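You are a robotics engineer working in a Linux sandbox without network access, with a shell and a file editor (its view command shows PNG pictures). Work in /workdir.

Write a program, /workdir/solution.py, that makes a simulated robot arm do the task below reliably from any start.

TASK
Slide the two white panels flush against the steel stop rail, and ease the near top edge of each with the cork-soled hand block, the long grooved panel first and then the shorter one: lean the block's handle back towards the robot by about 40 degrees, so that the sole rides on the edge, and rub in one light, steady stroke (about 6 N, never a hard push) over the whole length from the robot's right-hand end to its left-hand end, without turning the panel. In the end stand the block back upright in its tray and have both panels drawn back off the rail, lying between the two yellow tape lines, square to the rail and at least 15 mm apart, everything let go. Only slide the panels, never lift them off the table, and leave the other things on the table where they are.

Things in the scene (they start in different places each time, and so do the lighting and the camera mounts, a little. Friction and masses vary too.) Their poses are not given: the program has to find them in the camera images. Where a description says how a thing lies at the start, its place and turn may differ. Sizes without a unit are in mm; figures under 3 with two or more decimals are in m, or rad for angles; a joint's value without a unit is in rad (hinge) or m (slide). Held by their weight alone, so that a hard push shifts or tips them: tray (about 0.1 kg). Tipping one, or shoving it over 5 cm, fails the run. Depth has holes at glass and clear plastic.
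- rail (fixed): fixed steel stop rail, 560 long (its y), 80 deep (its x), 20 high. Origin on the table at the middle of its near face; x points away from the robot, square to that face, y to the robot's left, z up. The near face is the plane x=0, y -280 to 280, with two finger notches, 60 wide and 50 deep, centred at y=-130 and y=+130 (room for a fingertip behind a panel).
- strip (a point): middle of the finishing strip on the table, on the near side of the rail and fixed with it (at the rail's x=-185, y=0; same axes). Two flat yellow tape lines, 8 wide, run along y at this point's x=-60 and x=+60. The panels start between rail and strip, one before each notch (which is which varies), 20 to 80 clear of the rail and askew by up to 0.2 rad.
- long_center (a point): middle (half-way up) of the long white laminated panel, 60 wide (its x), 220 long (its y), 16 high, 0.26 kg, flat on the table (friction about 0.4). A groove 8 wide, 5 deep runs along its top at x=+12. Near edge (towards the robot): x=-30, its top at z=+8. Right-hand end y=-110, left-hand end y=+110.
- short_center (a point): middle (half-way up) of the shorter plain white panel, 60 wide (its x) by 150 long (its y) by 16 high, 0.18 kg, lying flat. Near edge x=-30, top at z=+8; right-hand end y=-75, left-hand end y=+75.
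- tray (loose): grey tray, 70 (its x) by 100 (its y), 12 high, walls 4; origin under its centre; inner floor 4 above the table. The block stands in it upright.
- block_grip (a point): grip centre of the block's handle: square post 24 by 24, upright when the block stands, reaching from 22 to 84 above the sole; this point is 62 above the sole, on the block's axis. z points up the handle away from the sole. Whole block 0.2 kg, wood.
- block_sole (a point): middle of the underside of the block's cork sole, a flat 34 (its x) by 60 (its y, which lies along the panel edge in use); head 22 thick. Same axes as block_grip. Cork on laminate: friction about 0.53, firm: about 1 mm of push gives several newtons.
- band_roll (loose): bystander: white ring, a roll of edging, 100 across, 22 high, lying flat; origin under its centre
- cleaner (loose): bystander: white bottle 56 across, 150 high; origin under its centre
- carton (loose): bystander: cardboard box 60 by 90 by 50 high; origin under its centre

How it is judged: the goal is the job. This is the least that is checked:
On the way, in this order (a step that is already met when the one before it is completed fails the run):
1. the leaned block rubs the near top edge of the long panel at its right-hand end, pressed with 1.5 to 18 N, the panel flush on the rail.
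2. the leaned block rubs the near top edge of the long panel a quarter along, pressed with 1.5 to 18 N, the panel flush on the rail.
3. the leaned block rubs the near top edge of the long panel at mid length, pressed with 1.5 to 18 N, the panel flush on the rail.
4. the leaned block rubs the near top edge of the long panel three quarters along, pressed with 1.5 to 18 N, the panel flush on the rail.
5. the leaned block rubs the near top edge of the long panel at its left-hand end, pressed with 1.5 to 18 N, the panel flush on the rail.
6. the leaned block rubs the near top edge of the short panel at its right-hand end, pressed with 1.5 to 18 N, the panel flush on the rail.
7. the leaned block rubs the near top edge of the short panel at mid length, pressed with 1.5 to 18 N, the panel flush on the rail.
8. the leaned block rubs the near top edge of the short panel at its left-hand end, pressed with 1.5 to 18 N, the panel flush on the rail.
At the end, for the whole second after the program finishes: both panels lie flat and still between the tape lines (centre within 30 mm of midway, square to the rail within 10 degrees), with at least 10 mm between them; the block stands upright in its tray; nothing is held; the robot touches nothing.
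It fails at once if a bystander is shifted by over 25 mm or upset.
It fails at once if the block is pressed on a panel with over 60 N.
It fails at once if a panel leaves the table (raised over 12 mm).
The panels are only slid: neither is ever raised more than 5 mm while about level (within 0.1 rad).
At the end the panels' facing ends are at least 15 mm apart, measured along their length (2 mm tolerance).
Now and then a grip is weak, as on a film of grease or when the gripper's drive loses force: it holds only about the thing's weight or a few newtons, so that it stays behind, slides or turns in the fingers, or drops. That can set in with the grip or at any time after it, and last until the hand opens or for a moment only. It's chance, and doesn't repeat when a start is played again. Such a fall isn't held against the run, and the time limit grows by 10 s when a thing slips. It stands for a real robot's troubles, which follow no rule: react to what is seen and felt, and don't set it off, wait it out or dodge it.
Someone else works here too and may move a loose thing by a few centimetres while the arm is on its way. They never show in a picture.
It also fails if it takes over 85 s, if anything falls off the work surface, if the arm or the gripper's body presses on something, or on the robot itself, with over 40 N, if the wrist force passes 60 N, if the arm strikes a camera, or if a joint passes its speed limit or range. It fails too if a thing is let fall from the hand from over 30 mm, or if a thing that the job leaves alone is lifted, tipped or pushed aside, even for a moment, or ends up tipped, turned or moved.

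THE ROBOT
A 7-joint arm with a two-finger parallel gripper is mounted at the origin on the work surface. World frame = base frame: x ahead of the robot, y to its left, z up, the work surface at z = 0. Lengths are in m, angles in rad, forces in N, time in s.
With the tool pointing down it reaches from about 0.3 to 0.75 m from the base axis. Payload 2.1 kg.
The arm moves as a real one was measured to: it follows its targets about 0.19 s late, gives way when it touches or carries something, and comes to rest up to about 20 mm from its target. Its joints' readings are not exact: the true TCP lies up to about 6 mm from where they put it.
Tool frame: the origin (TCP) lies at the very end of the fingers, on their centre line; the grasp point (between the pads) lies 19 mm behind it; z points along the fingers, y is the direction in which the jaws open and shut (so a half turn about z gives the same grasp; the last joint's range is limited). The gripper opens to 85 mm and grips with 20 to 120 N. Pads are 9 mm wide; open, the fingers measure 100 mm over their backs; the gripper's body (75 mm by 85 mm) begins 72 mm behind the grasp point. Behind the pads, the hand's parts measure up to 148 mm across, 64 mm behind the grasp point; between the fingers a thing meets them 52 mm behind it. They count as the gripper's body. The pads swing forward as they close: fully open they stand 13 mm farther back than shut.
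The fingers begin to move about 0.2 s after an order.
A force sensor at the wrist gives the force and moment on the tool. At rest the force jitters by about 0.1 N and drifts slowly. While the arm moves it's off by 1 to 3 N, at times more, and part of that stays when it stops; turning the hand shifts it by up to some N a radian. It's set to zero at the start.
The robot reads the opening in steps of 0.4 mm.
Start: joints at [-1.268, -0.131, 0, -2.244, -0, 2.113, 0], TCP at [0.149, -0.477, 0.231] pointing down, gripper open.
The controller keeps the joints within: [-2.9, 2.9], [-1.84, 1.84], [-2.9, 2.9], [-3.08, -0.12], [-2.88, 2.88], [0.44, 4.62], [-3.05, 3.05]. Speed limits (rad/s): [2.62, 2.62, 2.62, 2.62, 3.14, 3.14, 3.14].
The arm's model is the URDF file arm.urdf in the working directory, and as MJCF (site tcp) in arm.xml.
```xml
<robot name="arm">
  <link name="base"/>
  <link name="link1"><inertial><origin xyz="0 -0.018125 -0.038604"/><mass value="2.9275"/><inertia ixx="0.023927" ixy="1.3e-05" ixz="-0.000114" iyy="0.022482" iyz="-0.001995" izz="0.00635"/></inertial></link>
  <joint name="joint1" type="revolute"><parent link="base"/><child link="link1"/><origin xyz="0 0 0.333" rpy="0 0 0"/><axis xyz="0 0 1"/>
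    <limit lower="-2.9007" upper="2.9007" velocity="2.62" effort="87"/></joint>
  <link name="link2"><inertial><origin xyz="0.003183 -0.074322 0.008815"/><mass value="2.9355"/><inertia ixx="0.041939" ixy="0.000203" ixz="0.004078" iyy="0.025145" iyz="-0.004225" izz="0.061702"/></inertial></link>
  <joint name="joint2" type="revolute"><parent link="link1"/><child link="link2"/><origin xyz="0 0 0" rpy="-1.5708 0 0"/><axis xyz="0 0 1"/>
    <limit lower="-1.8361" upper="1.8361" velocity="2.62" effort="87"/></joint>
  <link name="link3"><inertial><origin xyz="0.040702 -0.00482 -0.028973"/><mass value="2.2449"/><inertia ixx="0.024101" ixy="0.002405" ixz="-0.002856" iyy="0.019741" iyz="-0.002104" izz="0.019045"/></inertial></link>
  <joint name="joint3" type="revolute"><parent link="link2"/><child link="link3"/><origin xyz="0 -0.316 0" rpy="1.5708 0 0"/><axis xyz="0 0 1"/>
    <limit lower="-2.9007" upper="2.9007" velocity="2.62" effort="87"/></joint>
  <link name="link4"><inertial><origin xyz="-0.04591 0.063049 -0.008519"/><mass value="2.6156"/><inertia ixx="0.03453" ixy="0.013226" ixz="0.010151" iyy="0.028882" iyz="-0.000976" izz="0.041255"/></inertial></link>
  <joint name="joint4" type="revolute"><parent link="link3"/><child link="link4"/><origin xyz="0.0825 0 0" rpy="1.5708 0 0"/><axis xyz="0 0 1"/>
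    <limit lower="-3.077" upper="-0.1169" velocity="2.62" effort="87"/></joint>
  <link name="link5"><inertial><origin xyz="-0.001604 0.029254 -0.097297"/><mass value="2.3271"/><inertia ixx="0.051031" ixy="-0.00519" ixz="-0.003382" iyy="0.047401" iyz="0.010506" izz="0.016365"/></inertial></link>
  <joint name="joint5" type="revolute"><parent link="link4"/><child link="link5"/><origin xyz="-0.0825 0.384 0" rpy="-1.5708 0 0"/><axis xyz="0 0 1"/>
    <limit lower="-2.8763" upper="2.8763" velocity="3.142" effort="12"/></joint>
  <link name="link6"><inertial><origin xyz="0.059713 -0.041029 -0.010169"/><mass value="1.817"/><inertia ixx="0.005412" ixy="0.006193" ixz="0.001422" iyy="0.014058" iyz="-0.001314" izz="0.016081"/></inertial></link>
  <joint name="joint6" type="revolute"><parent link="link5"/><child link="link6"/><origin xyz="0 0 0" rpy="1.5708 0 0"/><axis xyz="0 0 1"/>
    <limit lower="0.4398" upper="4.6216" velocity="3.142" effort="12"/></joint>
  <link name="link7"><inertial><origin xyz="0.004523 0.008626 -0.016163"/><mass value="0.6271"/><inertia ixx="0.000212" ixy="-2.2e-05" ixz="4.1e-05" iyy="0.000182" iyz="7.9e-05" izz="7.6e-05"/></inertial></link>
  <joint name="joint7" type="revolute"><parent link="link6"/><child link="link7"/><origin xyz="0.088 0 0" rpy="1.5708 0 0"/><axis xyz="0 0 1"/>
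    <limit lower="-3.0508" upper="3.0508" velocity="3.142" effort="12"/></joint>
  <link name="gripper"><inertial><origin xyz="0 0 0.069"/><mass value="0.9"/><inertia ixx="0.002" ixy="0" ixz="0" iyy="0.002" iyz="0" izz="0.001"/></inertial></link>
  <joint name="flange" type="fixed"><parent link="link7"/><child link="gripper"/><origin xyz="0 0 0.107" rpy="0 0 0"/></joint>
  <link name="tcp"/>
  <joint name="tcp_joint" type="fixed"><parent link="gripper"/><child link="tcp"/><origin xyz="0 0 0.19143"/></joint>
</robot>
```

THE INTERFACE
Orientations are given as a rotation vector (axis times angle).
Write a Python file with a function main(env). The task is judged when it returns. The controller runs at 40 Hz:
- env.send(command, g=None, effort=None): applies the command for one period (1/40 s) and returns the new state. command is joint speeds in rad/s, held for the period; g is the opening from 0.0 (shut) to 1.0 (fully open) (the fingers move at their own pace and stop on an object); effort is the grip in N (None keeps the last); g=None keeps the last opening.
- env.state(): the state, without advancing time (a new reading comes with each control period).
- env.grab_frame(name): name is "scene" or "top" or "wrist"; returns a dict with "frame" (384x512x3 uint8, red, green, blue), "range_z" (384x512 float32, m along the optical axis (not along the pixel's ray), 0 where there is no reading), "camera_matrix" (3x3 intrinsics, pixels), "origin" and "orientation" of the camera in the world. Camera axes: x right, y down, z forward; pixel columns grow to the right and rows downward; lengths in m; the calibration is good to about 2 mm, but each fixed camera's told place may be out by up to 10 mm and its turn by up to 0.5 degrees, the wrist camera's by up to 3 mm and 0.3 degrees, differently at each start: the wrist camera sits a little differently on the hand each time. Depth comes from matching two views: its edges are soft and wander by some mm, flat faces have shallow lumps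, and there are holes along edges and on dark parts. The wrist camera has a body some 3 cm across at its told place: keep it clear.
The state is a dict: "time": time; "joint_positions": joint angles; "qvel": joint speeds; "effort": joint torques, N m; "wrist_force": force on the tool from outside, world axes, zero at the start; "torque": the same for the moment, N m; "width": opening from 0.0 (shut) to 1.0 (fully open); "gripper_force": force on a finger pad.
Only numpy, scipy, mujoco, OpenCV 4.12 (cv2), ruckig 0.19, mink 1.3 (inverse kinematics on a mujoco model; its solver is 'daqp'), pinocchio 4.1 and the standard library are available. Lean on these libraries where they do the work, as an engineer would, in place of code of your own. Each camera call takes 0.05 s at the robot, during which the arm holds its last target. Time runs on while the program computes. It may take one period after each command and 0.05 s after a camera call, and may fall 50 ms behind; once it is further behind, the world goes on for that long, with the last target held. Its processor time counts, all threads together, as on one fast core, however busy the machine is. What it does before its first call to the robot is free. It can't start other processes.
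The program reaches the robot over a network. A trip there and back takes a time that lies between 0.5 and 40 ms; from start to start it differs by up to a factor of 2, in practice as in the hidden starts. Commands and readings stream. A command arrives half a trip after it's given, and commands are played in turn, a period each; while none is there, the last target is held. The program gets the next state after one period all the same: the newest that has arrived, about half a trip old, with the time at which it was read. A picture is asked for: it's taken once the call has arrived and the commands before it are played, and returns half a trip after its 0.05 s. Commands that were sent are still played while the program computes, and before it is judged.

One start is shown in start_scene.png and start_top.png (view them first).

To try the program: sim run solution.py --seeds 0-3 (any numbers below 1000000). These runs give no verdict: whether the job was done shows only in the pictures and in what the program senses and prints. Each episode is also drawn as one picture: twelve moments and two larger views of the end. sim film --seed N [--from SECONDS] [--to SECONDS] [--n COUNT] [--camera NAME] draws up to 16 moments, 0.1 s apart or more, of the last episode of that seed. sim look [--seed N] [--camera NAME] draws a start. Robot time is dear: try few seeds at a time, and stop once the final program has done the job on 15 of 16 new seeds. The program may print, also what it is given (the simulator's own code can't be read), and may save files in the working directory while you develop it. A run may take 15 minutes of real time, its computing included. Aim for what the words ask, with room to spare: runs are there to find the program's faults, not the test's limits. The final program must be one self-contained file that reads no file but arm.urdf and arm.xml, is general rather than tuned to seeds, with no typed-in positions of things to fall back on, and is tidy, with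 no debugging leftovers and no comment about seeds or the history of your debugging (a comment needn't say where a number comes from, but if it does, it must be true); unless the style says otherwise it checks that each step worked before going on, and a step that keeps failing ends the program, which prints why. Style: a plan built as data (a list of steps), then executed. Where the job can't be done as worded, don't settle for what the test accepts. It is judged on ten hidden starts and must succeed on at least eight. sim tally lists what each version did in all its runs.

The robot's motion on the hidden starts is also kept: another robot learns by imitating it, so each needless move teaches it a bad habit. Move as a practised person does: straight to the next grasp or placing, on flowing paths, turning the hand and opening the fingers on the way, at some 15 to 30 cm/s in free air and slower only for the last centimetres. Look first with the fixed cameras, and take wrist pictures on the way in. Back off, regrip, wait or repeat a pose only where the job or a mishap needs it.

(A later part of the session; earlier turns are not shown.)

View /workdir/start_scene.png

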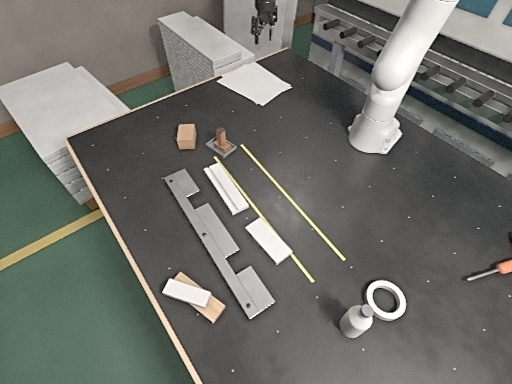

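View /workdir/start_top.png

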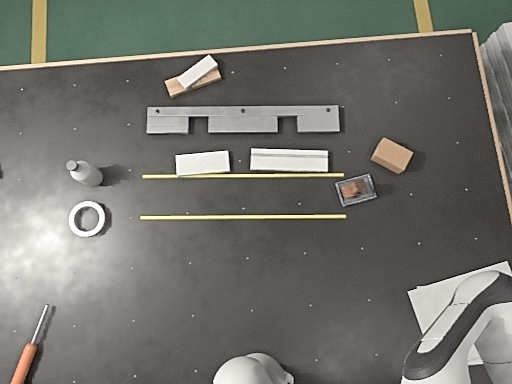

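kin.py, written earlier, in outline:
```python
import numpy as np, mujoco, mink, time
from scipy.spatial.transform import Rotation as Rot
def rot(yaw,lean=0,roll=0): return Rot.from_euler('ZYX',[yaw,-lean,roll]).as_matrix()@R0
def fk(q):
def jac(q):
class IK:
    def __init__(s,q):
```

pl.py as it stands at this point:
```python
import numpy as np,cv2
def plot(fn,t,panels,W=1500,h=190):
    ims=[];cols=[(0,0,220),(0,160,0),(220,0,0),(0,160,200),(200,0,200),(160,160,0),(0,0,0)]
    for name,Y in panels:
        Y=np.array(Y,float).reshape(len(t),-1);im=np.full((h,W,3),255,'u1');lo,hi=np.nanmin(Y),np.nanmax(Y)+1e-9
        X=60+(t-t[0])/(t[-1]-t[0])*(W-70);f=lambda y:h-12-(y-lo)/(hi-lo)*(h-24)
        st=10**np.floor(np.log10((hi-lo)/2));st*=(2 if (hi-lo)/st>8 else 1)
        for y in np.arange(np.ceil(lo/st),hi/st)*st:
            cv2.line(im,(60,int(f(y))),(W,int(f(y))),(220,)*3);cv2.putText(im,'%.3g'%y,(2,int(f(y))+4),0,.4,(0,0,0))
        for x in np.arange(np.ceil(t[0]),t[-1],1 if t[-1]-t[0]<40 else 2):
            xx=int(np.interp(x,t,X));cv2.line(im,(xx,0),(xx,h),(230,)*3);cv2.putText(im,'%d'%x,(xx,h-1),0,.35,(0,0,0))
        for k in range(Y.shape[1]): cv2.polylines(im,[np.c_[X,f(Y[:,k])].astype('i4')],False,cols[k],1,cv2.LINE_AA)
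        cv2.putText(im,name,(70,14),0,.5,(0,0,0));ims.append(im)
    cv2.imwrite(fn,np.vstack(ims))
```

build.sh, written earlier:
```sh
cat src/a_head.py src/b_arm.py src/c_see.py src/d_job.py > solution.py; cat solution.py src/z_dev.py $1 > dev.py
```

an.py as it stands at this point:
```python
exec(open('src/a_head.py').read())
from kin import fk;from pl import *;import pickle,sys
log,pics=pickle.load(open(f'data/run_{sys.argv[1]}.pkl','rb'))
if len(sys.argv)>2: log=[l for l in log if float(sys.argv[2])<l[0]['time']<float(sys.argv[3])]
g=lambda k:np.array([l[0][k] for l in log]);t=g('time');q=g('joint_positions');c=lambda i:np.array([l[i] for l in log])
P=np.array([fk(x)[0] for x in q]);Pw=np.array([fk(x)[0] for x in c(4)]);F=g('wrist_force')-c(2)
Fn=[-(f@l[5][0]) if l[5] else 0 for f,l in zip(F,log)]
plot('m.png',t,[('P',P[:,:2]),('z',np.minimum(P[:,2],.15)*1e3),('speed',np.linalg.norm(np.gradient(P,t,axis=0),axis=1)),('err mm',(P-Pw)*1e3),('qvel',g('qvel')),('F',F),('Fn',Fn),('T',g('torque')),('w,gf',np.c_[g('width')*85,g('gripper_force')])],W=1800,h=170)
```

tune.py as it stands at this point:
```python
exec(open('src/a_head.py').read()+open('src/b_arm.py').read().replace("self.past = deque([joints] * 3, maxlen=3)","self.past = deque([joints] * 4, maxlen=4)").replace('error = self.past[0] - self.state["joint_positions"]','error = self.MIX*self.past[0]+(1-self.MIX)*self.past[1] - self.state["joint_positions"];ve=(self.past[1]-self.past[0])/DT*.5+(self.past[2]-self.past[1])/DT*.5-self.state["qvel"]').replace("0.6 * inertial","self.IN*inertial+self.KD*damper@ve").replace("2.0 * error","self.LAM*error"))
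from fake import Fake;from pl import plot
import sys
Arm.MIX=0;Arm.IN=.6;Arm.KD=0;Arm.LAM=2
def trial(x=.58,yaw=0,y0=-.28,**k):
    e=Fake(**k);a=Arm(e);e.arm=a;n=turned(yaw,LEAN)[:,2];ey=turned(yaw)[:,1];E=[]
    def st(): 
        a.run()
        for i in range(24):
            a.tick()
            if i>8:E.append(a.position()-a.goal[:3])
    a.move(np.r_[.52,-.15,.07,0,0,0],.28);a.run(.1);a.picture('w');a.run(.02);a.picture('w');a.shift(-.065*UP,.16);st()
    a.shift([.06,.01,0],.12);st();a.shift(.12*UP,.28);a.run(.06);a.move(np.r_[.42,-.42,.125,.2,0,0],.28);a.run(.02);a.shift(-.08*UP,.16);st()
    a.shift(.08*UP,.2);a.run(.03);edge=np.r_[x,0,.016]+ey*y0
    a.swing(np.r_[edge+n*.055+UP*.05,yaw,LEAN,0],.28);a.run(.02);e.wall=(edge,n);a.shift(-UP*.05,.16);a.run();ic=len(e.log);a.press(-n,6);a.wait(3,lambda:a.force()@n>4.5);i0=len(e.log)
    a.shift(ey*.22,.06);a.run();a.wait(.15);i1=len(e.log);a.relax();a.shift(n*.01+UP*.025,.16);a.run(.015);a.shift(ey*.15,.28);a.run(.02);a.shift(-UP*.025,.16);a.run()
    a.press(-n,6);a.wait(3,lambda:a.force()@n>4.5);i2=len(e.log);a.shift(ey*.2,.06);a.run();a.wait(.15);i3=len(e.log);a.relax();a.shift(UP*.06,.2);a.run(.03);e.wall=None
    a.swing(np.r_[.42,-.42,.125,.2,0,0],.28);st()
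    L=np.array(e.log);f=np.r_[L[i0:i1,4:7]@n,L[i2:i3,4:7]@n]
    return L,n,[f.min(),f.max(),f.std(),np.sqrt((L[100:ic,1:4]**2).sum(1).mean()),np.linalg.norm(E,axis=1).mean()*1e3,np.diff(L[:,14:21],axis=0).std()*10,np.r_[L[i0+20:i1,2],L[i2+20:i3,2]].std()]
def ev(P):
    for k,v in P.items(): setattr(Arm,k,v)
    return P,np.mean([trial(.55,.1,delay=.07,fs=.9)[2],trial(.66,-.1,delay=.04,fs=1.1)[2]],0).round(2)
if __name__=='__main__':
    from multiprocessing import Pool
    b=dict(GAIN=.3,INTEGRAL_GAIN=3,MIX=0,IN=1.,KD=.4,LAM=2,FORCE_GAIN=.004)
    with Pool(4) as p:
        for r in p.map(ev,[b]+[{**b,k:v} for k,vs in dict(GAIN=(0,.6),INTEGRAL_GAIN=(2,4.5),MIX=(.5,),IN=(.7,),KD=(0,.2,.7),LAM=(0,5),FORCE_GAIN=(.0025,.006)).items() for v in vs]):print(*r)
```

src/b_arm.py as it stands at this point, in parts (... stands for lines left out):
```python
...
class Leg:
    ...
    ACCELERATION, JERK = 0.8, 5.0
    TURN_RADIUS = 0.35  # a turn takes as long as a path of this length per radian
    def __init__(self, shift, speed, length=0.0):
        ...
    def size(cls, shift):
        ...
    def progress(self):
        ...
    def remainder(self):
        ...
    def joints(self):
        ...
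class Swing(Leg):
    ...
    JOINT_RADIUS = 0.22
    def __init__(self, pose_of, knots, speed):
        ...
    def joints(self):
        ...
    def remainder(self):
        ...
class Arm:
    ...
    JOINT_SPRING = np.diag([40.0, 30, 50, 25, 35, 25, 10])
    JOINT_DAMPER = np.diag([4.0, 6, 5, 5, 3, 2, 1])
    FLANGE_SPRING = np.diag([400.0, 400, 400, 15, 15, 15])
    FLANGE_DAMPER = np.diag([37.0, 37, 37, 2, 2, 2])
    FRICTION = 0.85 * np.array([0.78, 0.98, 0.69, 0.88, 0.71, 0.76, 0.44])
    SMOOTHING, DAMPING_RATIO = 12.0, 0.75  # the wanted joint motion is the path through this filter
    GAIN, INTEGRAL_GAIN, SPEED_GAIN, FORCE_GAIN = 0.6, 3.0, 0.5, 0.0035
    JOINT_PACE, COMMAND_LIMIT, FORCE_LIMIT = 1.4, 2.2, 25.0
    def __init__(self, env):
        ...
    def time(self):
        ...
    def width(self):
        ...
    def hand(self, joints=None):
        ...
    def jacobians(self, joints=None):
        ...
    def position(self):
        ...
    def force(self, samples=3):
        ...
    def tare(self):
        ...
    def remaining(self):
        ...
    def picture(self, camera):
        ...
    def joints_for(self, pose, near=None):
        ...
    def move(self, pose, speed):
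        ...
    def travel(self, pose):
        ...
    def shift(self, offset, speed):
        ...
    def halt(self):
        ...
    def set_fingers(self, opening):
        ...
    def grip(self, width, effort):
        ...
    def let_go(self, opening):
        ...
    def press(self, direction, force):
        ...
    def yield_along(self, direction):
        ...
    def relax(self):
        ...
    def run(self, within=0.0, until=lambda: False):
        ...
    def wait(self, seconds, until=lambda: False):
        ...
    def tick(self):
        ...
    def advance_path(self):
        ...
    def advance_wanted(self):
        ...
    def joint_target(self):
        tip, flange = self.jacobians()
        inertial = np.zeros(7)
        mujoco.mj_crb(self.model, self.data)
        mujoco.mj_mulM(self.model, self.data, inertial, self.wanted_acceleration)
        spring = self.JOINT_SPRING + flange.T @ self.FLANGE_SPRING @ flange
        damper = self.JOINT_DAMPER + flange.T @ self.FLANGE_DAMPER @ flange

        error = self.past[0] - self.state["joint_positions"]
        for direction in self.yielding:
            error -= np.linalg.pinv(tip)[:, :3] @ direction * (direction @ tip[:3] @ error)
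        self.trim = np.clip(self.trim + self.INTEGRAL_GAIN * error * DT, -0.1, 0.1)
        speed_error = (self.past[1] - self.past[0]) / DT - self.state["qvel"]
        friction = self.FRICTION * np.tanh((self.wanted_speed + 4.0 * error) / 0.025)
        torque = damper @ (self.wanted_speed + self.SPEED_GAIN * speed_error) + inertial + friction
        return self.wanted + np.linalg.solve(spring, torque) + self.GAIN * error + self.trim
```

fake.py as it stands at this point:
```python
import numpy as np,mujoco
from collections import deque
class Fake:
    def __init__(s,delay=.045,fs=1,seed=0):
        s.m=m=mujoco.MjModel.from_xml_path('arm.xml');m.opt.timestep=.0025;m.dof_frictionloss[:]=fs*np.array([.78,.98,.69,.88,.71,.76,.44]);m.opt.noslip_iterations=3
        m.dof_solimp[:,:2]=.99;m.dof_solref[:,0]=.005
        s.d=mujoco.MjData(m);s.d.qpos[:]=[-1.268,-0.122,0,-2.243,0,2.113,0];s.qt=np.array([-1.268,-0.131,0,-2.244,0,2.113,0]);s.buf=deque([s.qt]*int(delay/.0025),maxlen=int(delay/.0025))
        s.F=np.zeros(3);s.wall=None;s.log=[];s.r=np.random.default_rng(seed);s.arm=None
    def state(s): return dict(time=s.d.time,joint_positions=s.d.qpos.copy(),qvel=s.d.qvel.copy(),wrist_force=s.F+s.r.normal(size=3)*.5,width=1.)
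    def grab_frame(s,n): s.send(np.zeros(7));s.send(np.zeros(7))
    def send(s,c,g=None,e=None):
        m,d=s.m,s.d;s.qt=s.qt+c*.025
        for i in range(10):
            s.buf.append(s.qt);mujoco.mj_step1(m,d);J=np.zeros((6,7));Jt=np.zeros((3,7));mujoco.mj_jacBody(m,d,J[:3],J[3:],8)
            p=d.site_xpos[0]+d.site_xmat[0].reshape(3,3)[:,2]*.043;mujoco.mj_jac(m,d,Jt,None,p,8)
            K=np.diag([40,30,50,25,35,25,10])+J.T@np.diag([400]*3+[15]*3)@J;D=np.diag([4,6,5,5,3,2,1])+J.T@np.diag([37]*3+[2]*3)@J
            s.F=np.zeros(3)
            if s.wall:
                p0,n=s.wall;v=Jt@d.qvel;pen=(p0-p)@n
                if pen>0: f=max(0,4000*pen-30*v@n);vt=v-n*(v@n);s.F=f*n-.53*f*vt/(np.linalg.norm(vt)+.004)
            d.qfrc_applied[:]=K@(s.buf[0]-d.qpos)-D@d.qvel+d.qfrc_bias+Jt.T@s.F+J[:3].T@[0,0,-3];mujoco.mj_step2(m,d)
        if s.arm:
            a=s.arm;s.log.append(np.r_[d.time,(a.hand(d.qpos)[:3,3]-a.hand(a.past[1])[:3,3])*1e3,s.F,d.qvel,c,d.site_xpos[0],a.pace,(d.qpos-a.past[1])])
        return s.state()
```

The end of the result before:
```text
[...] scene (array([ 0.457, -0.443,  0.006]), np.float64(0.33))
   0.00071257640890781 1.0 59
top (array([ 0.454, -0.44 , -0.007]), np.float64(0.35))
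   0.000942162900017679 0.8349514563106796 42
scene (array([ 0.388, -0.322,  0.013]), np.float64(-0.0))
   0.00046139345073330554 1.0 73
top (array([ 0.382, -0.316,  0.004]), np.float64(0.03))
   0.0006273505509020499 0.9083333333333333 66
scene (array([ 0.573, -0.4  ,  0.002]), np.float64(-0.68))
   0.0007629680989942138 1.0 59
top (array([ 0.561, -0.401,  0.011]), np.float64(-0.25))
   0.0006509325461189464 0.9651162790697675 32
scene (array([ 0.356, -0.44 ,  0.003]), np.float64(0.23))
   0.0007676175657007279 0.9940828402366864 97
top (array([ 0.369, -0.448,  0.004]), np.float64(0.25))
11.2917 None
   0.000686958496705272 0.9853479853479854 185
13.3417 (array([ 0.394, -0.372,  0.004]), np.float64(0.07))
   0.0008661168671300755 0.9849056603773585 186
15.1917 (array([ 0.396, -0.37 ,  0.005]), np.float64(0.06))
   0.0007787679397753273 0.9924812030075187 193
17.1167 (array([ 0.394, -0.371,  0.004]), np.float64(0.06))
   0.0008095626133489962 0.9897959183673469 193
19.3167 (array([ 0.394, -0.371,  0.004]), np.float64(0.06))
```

```bash
cd /workdir; sh build.sh; time sim run dev.py --seeds 0-3; cat data/notes_27366*;python an.py 27366 14 70
```

View /workdir/m.png

```text
seed 0: ran (47.53 s, 0.26 s of it while the program computed)
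  peaks (forces smoothed over 0.04 s; joint_speed as a share of its limit): {'wrist_N': 8.59, 'joint_speed': 0.52}
  printed:
      0.1 s  done: find the things
      6.2 s  done: slide the long panel to the rail
     11.3 s  done: slide the short panel to the rail
     15.1 s  trouble: the grip has gone weak
     17.0 s  done: take the block
    the long edge was rubbed with 6.1 N (2.9 to 7.5)
     24.6 s  done: ease the long panel's edge
    the short edge was rubbed with 5.6 N (2.5 to 7.2)
     30.2 s  done: ease the short panel's edge
     35.1 s  done: stand the block in its tray
     40.3 s  done: draw the long panel back
     45.6 s  done: draw the short panel back
     46.1 s  done: inspect the panels
    log 27366
seed 1: ran (48.78 s, 0.21 s of it while the program computed)
  peaks (forces smoothed over 0.04 s; joint_speed as a share of its limit): {'wrist_N': 9.05, 'joint_speed': 0.44}
  printed:
      0.1 s  done: find the things
      6.5 s  done: slide the long panel to the rail
     11.5 s  done: slide the short panel to the rail
     16.6 s  done: take the block
    the long edge was rubbed with 5.9 N (4.7 to 6.7)
     24.5 s  done: ease the long panel's edge
    the short edge was rubbed with 5.5 N (3.0 to 7.9)
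     30.1 s  done: ease the short panel's edge
     35.7 s  done: stand the block in its tray
     41.6 s  done: draw the long panel back
     46.9 s  done: draw the short panel back
     47.4 s  done: inspect the panels
    log 25121
seed 2: ran (54.25 s, 0.21 s of it while the program computed)
  peaks (forces smoothed over 0.04 s; joint_speed as a share of its limit): {'wrist_N': 9.56, 'joint_speed': 0.53}
  printed:
      0.1 s  done: find the things
      6.3 s  done: slide the long panel to the rail
     11.3 s  done: slide the short panel to the rail
     16.0 s  done: take the block
    the long edge was rubbed with 5.7 N (3.4 to 8.7)
     23.7 s  done: ease the long panel's edge
    the short edge was rubbed with 5.5 N (0.8 to 7.5)
     29.4 s  trouble: the stroke was not steady
     35.1 s  trouble: the short panel is not to be seen
    the short edge was rubbed with 5.7 N (0.1 to 10.5)
     46.7 s  trouble: the stroke was not steady
    the short edge was rubbed with 5.8 N (0.4 to 9.2)
     52.8 s  trouble: the stroke was not steady
    Giving up, could not ease the short panel's edge: the stroke was not steady
    log 26614
seed 3: ran (48.77 s, 0.19 s of it while the program computed)
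  peaks (forces smoothed over 0.04 s; joint_speed as a share of its limit): {'wrist_N': 8.43, 'joint_speed': 0.52}
  printed:
      0.1 s  done: find the things
      6.2 s  done: slide the long panel to the rail
     11.2 s  done: slide the short panel to the rail
     15.9 s  done: take the block
    the long edge was rubbed with 6.0 N (2.1 to 8.8)
     23.4 s  done: ease the long panel's edge
    the short edge was rubbed with 5.6 N (1.6 to 7.0)
     29.0 s  trouble: the stroke was not steady
    the short edge was rubbed with 5.6 N (0.5 to 7.6)
     35.1 s  trouble: the stroke was not steady
    the short edge was rubbed with 5.7 N (0.9 to 7.8)
     41.2 s  trouble: the stroke was not steady
    the short edge was rubbed with 5.6 N (-0.1 to 7.0)
     47.4 s  trouble: the stroke was not steady
    Giving up, could not ease the short panel's edge: the stroke was not steady
    log 27871
seed 0 drawn, picture: /workdir/pics/film_17_0.png
seed 1 drawn, picture: /workdir/pics/film_17_1.png
seed 2 drawn, picture: /workdir/pics/film_17_2.png
seed 3 drawn, picture: /workdir/pics/film_17_3.png
4 run
0.10 find_standing_block (array([ 402.475, -364.336,   13.32 ,    0.127,   -0.001,    0.002]), [1.0, 1.0]) ms 23
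2.12 panel wrist long [-0.0887 -0.1172  0.0891] rail [ 0.6579 -0.0587 -0.1202] plane [-0.0115  0.0006  0.0048] ms 33
2.42 panel wrist long [-0.089  -0.117   0.0917] rail [ 0.6584 -0.0592 -0.1239] plane [-0.0122 -0.0011  0.0053] ms 31
6.20 panel wrist long [-0.0301 -0.1321  0.0016] rail [ 0.6595 -0.0592 -0.1275] plane [-0.0124 -0.0038  0.0065] ms 34
7.17 panel wrist short [-0.0792  0.1418 -0.198 ] rail [ 0.6581 -0.0601 -0.126 ] plane [-0.0119 -0.004   0.0065] ms 30
7.51 panel wrist short [-0.0789  0.142  -0.1944] rail [ 0.6576 -0.0602 -0.1264] plane [-0.0111 -0.0048  0.0063] ms 29
11.26 panel wrist short [-0.0298  0.1305  0.0054] rail [ 0.6584 -0.0599 -0.1275] plane [-0.0101 -0.007   0.0067] ms 34
13.31 find_standing_block (array([ 393.618, -371.552,    3.771,    0.075,   -0.012,    0.002]), [0.99, 0.99]) ms 23
13.66 tray [ 0.3925 -0.3663  0.2124] ms 14
15.18 grip False [ 0.148  0.005  0.092 -0.    -0.    -0.007] 0.9744525547445255 ms 10
15.48 find_standing_block (array([ 393.305, -370.977,    3.587,    0.077,   -0.011,    0.002]), [0.93, 0.93]) ms 23
17.03 grip False [ 0.099 -0.44   0.066 -0.    -0.    -0.006] 0.9657534246575342 ms 10
18.16 panel scene long [-0.0317 -0.1319 -0.0094] rail [ 0.6584 -0.0599 -0.1275] plane [-0.0111  0.0007  0.0043] ms 33
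18.38 panel wrist long [-0.0315 -0.1311 -0.0064] rail [ 0.6613 -0.0566 -0.127 ] plane [-0.0106  0.0029  0.005 ] ms 35
18.38 grip False [-0.147 -0.224  0.096 -0.    -0.    -0.007] 0.9252669039145908 ms 11
24.23 panel scene long [-0.0307 -0.1314 -0.0102] rail [ 0.6613 -0.0566 -0.127 ] plane [-0.0106  0.0029  0.005 ] ms 35
24.63 grip False [-0.271 -0.254  0.102 -0.    -0.    -0.002] 0.9522184300341296 ms 10
24.68 panel scene short [-0.0308  0.1311 -0.0068] rail [ 0.6613 -0.0566 -0.127 ] plane [-0.0112  0.0008  0.0044] ms 31
25.33 panel wrist short [-0.0324  0.1301  0.0011] rail [ 0.6602 -0.0582 -0.1278] plane [-0.0108  0.0001  0.0043] ms 32
25.33 grip False [ 0.304  0.896 -0.016  0.    -0.     0.011] 0.939799331103679 ms 9
29.79 panel scene short [-0.03    0.1314 -0.0071] rail [ 0.6602 -0.0582 -0.1278] plane [-0.0108  0.0001  0.0043] ms 29
30.19 grip False [-0.389  0.326  0.081 -0.    -0.     0.006] 0.9636363636363636 ms 11
32.77 grip False [ 0.655 -0.326  0.163  0.    -0.    -0.004] 0.946843853820598 ms 11
32.77 tray [ 0.3925 -0.3652  0.2092] ms 15
35.07 find_standing_block (array([ 392.86 , -366.137,    3.59 ,    0.205,   -0.011,    0.003]), [0.97, 0.98]) ms 24
35.07 tray [ 0.3936 -0.3662  0.2119] ms 18
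36.09 panel wrist long [-0.0298 -0.1321  0.0015] rail [ 0.6588 -0.0591 -0.1251] plane [-0.0121 -0.0008  0.0054] ms 25
36.42 panel wrist long [-0.0302 -0.132   0.0042] rail [ 0.6589 -0.0595 -0.1257] plane [-0.0124 -0.0021  0.0061] ms 31
40.32 panel wrist long [-0.1873 -0.1293  0.001 ] rail [ 0.6589 -0.0595 -0.1257] plane [-0.0122 -0.001   0.0049] ms 27
41.39 panel wrist short [-0.0305  0.1305 -0.0052] rail [ 0.658  -0.06   -0.1267] plane [-0.0115 -0.0036  0.0058] ms 25
41.72 panel wrist short [-0.0298  0.1312  0.004 ] rail [ 0.6581 -0.0604 -0.1261] plane [-0.0113 -0.0055  0.0064] ms 30
45.62 panel wrist short [-0.1868  0.1282  0.0049] rail [ 0.6581 -0.0604 -0.1261] plane [-0.0109 -0.0051  0.0052] ms 23
46.02 panel scene long [-0.1867 -0.1289 -0.0002] rail [ 0.6581 -0.0604 -0.1261] plane [-0.0109 -0.0051  0.0052] ms 30
46.07 panel scene short [-0.187   0.1287 -0.0016] rail [ 0.6581 -0.0604 -0.1261] plane [-0.0109 -0.0051  0.0052] ms 31

real	1m17.082s
user	0m0.029s
sys	0m0.005s
```

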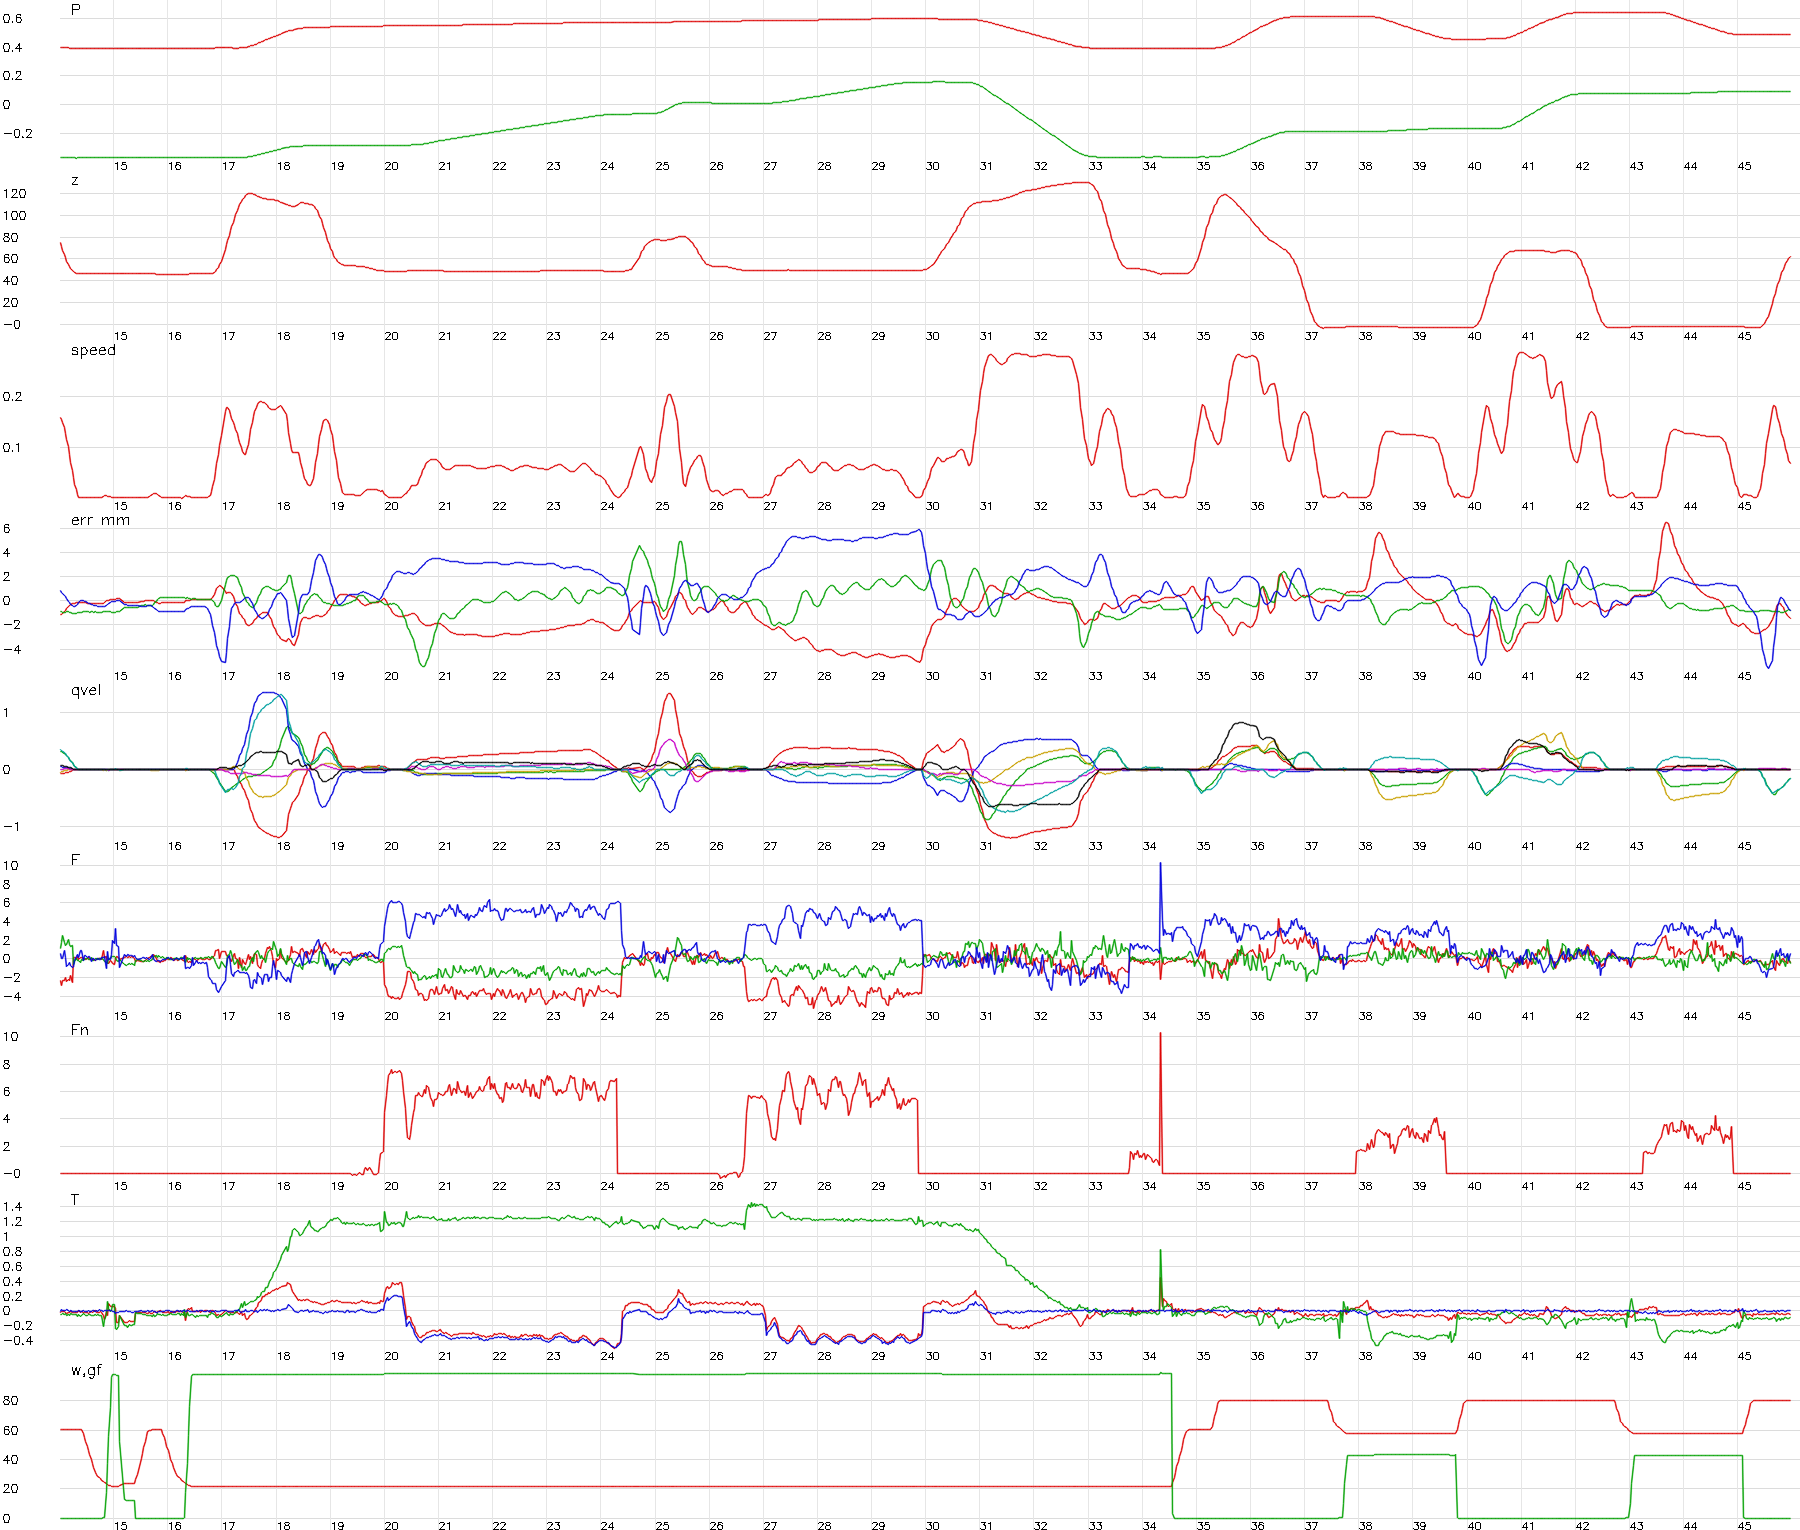

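```bash
cd /workdir; cat > an2.py <<'E'
exec(open('src/a_head.py').read())
from kin import fk;from pl import *;import pickle,sys
log,pics=pickle.load(open(f'data/run_{sys.argv[1]}.pkl','rb'))
log=[l for l in log if float(sys.argv[2])<l[0]['time']<float(sys.argv[3])]
g=lambda k:np.array([l[0][k] for l in log]);t=g('time');q=g('joint_positions');c=lambda i:np.array([l[i] for l in log])
k=[i for i,l in enumerate(log) if l[5]];B=turned(*log[k[0]][1][3:]);
S=lambda x:fk(x)[0]+fk(x)[1][:,2]*.043
P=np.array([S(x) for x in q]);Pw=np.array([S(x) for x in c(4)]);F=g('wrist_force')-c(2);p0=P[k[0]]
A=np.array([angles_of(B.T@fk(x)[1]@HAND_DOWN.T) for x in q])
plot('m.png',t,[('P sole x,n, wanted n',np.clip(np.c_[((P-p0)@B)[:,[0,2]],(Pw-p0)@B[:,2]]*1e3,-20,10)),('vy',np.gradient(P@B[:,1],t)),('ang',np.clip(A,-.05,.05)),('qvel',np.clip(g('qvel'),-.3,.3)),('tgt-wanted',c(3)-c(4)),('F',F@B),('T',(g('torque')-g('torque')[k[0]])@B)],W=1500,h=200)
E
python an2.py 27871 24.5 29.2; grep -A12 '^2[89]' data/notes_26614.txt | head -30
```

View /workdir/m.png

```text
28.96 panel scene short [-0.0314  0.1331 -0.0041] rail [ 0.6567  0.0601 -0.0944] plane [-0.002   0.0004 -0.0012] ms 31
29.36 grip False [-0.308  0.644 -0.046 -0.    -0.     0.003] 0.9490909090909091 ms 11
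30.18 panel scene short [-0.0309  0.1306  0.0168] rail [ 0.6567  0.0601 -0.0944] plane [ 0.0019 -0.0013 -0.0008] ms 31
30.61 panel wrist short [-0.0304  0.1313  0.0115] rail [ 0.6561  0.0573 -0.1049] plane [ 0.0003 -0.0023 -0.0008] ms 27
30.61 grip False [ 0.266 -0.255  0.018  0.    -0.    -0.008] 0.98 ms 8
35.49 grip False [-0.149  0.473 -0.041  0.    -0.     0.002] 0.9422382671480144 ms 6
36.69 grip False [ 0.124  0.562 -0.009 -0.    -0.     0.007] 0.8966666666666666 ms 11
38.52 find_standing_block (array([512.478, 254.036,  -1.949,  -0.05 ,  -0.001,  -0.008]), [0.87, 0.69]) ms 27
40.39 grip False [ 1.667  1.058 -0.104 -0.    -0.     0.013] 0.8790035587188612 ms 11
41.47 panel scene short [-0.0315  0.1292  0.0044] rail [ 0.6561  0.0573 -0.1049] plane [-0.0014 -0.0072  0.0009] ms 35
41.72 panel wrist short [-0.0309  0.1296  0.0089] rail [ 0.6557  0.059  -0.1095] plane [-0.0014 -0.0026 -0.0009] ms 33
41.72 grip False [ 0.687 -0.133  0.065 -0.    -0.    -0.005] 0.9563758389261745 ms 12
46.29 panel scene short [-0.0315  0.1309 -0.0078] rail [ 0.6557  0.059  -0.1095] plane [-0.0014 -0.0026 -0.0009] ms 36
46.69 grip False [ 0.287  0.549 -0.042  0.    -0.     0.004] 0.9422382671480144 ms 10
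```

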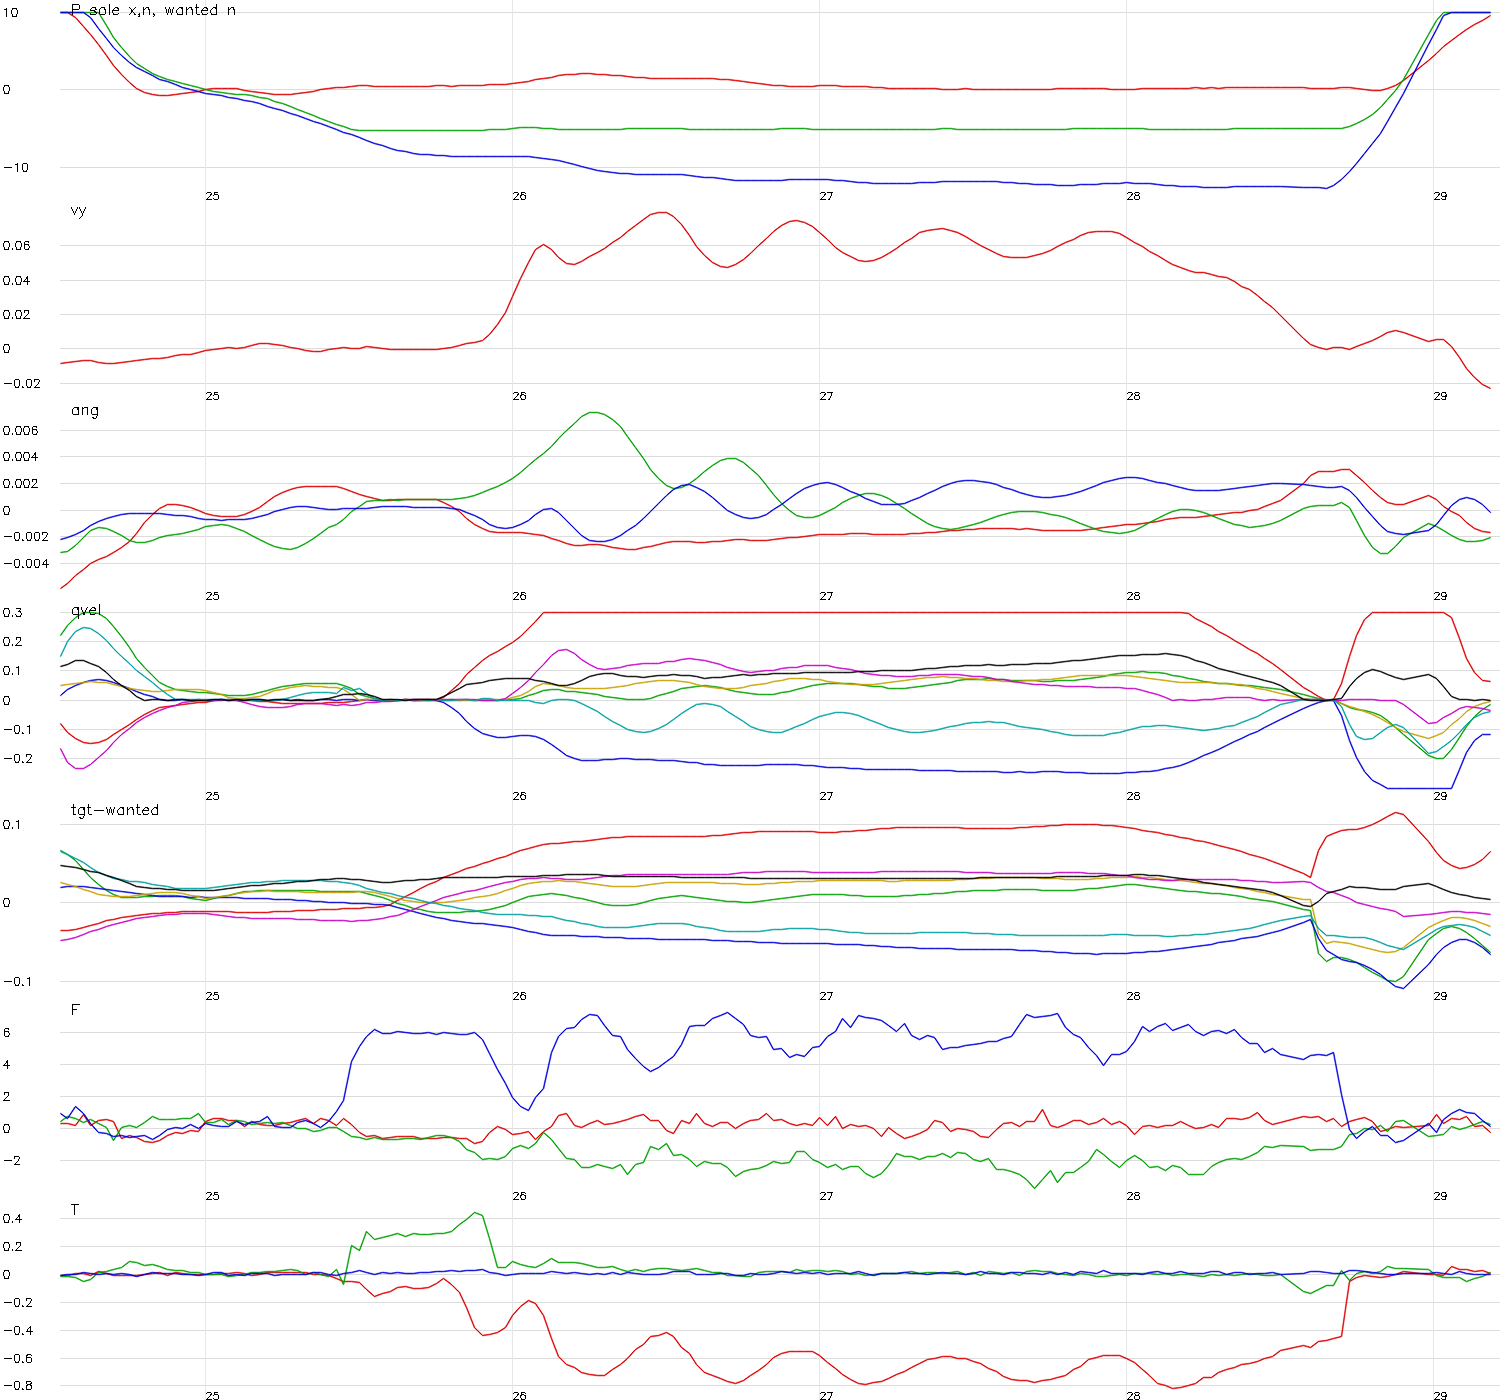

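```bash
cd /workdir; sed -i 's/f=max(0,4000\*pen-30\*v@n)/f=max(0,12000*pen-120*v@n)/; s/-.53\*f\*vt\/(np.linalg.norm(vt)+.004)/-.45*f*vt\/(np.linalg.norm(vt)+.002)/; s/s.r.normal(size=3)\*.5/s.r.normal(size=3)*.4/' fake.py
cat > lat.py <<'E'
from kin import *;import pickle,glob
for fn in sorted(glob.glob('data/run_*')):
    log,pics=pickle.load(open(fn,'rb'));log=log[5:70]
    qt=np.array([l[3] for l in log]);g=lambda k:np.array([l[0][k] for l in log]);q=g('joint_positions');v=g('qvel');e=g('effort');i=np.arange(len(q));R=[]
    for d in np.arange(1,6,.1):
        er=np.array([np.interp(i-d,i,c) for c in qt.T]).T-q;r=[]
        for k in i[8:]:
            data.qvel[:]=0;data.qpos[:]=q[k];mujoco.mj_forward(model,data);J=np.zeros((6,7));mujoco.mj_jacBody(model,data,J[:3],J[3:],8)
            K=np.diag([40,30,50,25,35,25,10])+J.T@np.diag([400]*3+[15]*3)@J;D=np.diag([4,6,5,5,3,2,1])+J.T@np.diag([37]*3+[2]*3)@J
            r.append((K@er[k]-D@v[k]-e[k])[0])
        R.append((np.sqrt(np.mean(np.square(r))),d))
    print(fn,min(R),log[0][0]['time'])
E
python lat.py
cat > tune.py <<'E'
src=open('src/b_arm.py').read()
src=src.replace("friction = self.FRICTION * np.tanh((self.wanted_speed + 4.0 * error) / 0.025)","""ws=self.wanted_speed;extra=0;v0=.025
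        if self.pressing:
            d,f=self.pressing;u=np.linalg.pinv(tip)[:, :3] @ d;lack=f+self.force(1)@d;v0=self.V0
            if -self.force(2)@d>1.5: self.touch=True
            if self.touch:
                ws=ws-self.PROJ*u*(d@tip[:3]@ws)
                speed_error=speed_error-self.PROJ*u*(d@tip[:3]@speed_error)
                self.fi+=self.KI*lack*DT
                extra=tip[:3].T@d*(self.KP*lack+self.fi)
        else: self.fi=0;self.touch=False
        friction = extra+self.FS*self.FRICTION * np.tanh((ws + self.LAM * error) / v0)""")
exec(open('src/a_head.py').read()+src)
from fake import Fake;from pl import plot
def trial(x,yaw,y0,L,**k):
    e=Fake(**k);n=turned(yaw,LEAN)[:,2];ey=turned(yaw)[:,1];edge=np.r_[x,0,.016]+ey*y0
    a=Arm(e);p=np.r_[edge+n*.051,yaw,LEAN,0];q=a.joints_for(raised(p,.025));e.d.qpos[:]=q;e.qt=q.copy();e.buf.extend([q]*50);a=Arm(e);e.arm=a;a.wait(1.2)
    e.wall=(edge,n);a.move(p,.16);a.run(.001);a.shift(-.003*n,TOUCH_SPEED);a.run()
    if a.CREEP: a.shift(ey*a.CREEP*1.4,a.CREEP)
    a.press(-n,6);a.wait(3,lambda:a.force(4)@n>4.2);a.wait(a.DWELL);i0=len(e.log)
    a.shift(ey*L,a.VS);a.run();a.wait(.05)
    L=np.array(e.log);f=L[i0:,4:7]@n
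    return L,n,[f.min(),f.max(),f.std(),np.diff(L[i0+30:-25,22]).std()*4e4]
CASES=[(.55,.1,-.25,.22),(.6,-.1,.0,.15),(.62,0,.1,.15),(.66,-.1,-.3,.15),(.57,.1,-.1,.22),(.65,.1,.05,.22)]
def ev(P):
    for k,v in {**B,**P}.items(): setattr(Arm,k,v)
    r=np.array([trial(*c,delay=d,fs=1)[2] for c in CASES for d in (.04,.08)])
    return P,r.mean(0).round(2),r[:,0].min().round(1),r[:,1].max().round(1)
import sys
B=dict(V0=.025,PROJ=0,KI=0,KP=0,FS=1,LAM=4,CREEP=0,DWELL=0,VS=.06,GAIN=.6,SPEED_GAIN=.5,FORCE_GAIN=.0035,INTEGRAL_GAIN=3)
B.update(eval(sys.argv[1]))
from multiprocessing import Pool
with Pool(4) as p:
    for r in p.map(ev,[{}]+[{k:v} for k,vs in eval(sys.argv[2]).items() for v in vs]):print(*r)
E
export OMP_NUM_THREADS=1 OPENBLAS_NUM_THREADS=1; time python tune.py 'dict()' 'dict(V0=(.008,),PROJ=(1,),KI=(2,),KP=(.4,),FS=(1.17,),LAM=(0,),CREEP=(.008,),DWELL=(.3,),VS=(.045,),GAIN=(.1,),SPEED_GAIN=(0,1.),INTEGRAL_GAIN=(1.5,))'
```

```text
data/run_25121.pkl (np.float64(0.07648197632910972), np.float64(2.5000000000000013)) 0.3583
data/run_26614.pkl (np.float64(0.06605024747033496), np.float64(2.6000000000000014)) 0.35
data/run_27366.pkl (np.float64(0.0787836461806496), np.float64(2.5000000000000013)) 0.35
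data/run_27871.pkl (np.float64(0.07973965749879466), np.float64(2.5000000000000013)) 0.3667
{} [2.29 7.25 0.9  6.94] 0.5 7.8
{'V0': 0.008} [2.36 6.94 0.71 4.21] 1.0 8.1
{'PROJ': 1} [1.96 7.18 0.93 4.37] 0.1 8.0
{'KI': 2} [ 2.11  8.46  1.37 12.69] 0.0 11.3
{'KP': 0.4} [2.52 7.38 0.76 4.81] 0.7 8.7
{'FS': 1.17} [1.53 7.48 1.08 7.95] 0.1 8.8
{'LAM': 0} [2.37 7.23 0.85 5.78] 1.3 7.9
{'CREEP': 0.008} [1.97 7.51 0.96 7.64] 0.2 8.7
{'DWELL': 0.3} [2.55 7.25 0.89 7.74] 0.6 8.1
{'VS': 0.045} [2.38 7.6  0.97 8.06] 0.1 9.3
{'GAIN': 0.1} [2.4  7.02 0.79 6.05] 1.0 7.5
{'SPEED_GAIN': 0} [1.94 7.15 0.92 8.37] 0.0 8.1
{'SPEED_GAIN': 1.0} [2.44 7.32 0.9  6.92] 1.3 8.5
{'INTEGRAL_GAIN': 1.5} [2.36 7.2  0.89 5.66] 0.7 7.9

real	0m12.450s
user	0m41.950s
sys	0m0.275s
```

```bash
cd /workdir; export OMP_NUM_THREADS=1 OPENBLAS_NUM_THREADS=1
sed -i 's/    a.shift(ey\*L,a.VS)/    a.goal[:3]-=n*a.PRE;a.shift(ey*L,a.VS)/; s/B=dict(V0/B=dict(PRE=0,V0/; s/for d in (.04,.08)/for d in (.05,.075)/' tune.py
python tune.py 'dict(V0=.01,KP=.3,LAM=1,GAIN=.3,SPEED_GAIN=.6,PRE=.002,FORCE_GAIN=.003)' 'dict(V0=(.004,.025),PROJ=(1,),KP=(0,.6),FS=(.85,1.1),LAM=(0,4),PRE=(0,.001,.003),DWELL=(.3,),GAIN=(.6,),SPEED_GAIN=(.3,),FORCE_GAIN=(.002,.0045),INTEGRAL_GAIN=(1.5,))'
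```

```text
{} [1.73 8.73 0.93 4.36] 0.0 11.2
{'V0': 0.004} [2.21 8.7  0.83 3.81] 0.0 11.0
{'V0': 0.025} [1.21 9.37 1.12 5.1 ] 0.0 11.5
{'PROJ': 1} [3.81 7.04 0.53 4.65] 1.7 7.6
{'KP': 0} [1.92 8.78 0.95 4.65] 0.5 11.5
{'KP': 0.6} [1.62 8.99 1.01 4.77] 0.0 10.8
{'FS': 0.85} [2.05 8.83 0.92 4.87] 0.9 11.4
{'FS': 1.1} [1.47 8.78 0.97 3.91] 0.0 11.3
{'LAM': 0} [1.69 8.83 0.94 4.3 ] 0.0 11.2
{'LAM': 4} [0.97 9.28 1.1  4.04] 0.0 11.0
{'PRE': 0} [2.6  6.81 0.65 3.95] 1.6 7.6
{'PRE': 0.001} [2.71 7.33 0.66 4.13] 1.4 8.6
{'PRE': 0.003} [ 0.73 10.65  1.37  4.91] 0.0 13.9
{'DWELL': 0.3} [2.52 8.23 0.77 4.47] 1.4 9.8
{'GAIN': 0.6} [1.72 8.71 0.93 3.94] 0.0 11.6
{'SPEED_GAIN': 0.3} [2.05 8.39 0.83 4.89] 0.5 10.5
{'FORCE_GAIN': 0.002} [2.13 8.78 0.9  3.88] 0.7 11.4
{'FORCE_GAIN': 0.0045} [1.   9.11 1.15 5.82] 0.0 11.0
{'INTEGRAL_GAIN': 1.5} [1.48 8.98 0.98 2.87] 0.0 11.8
```

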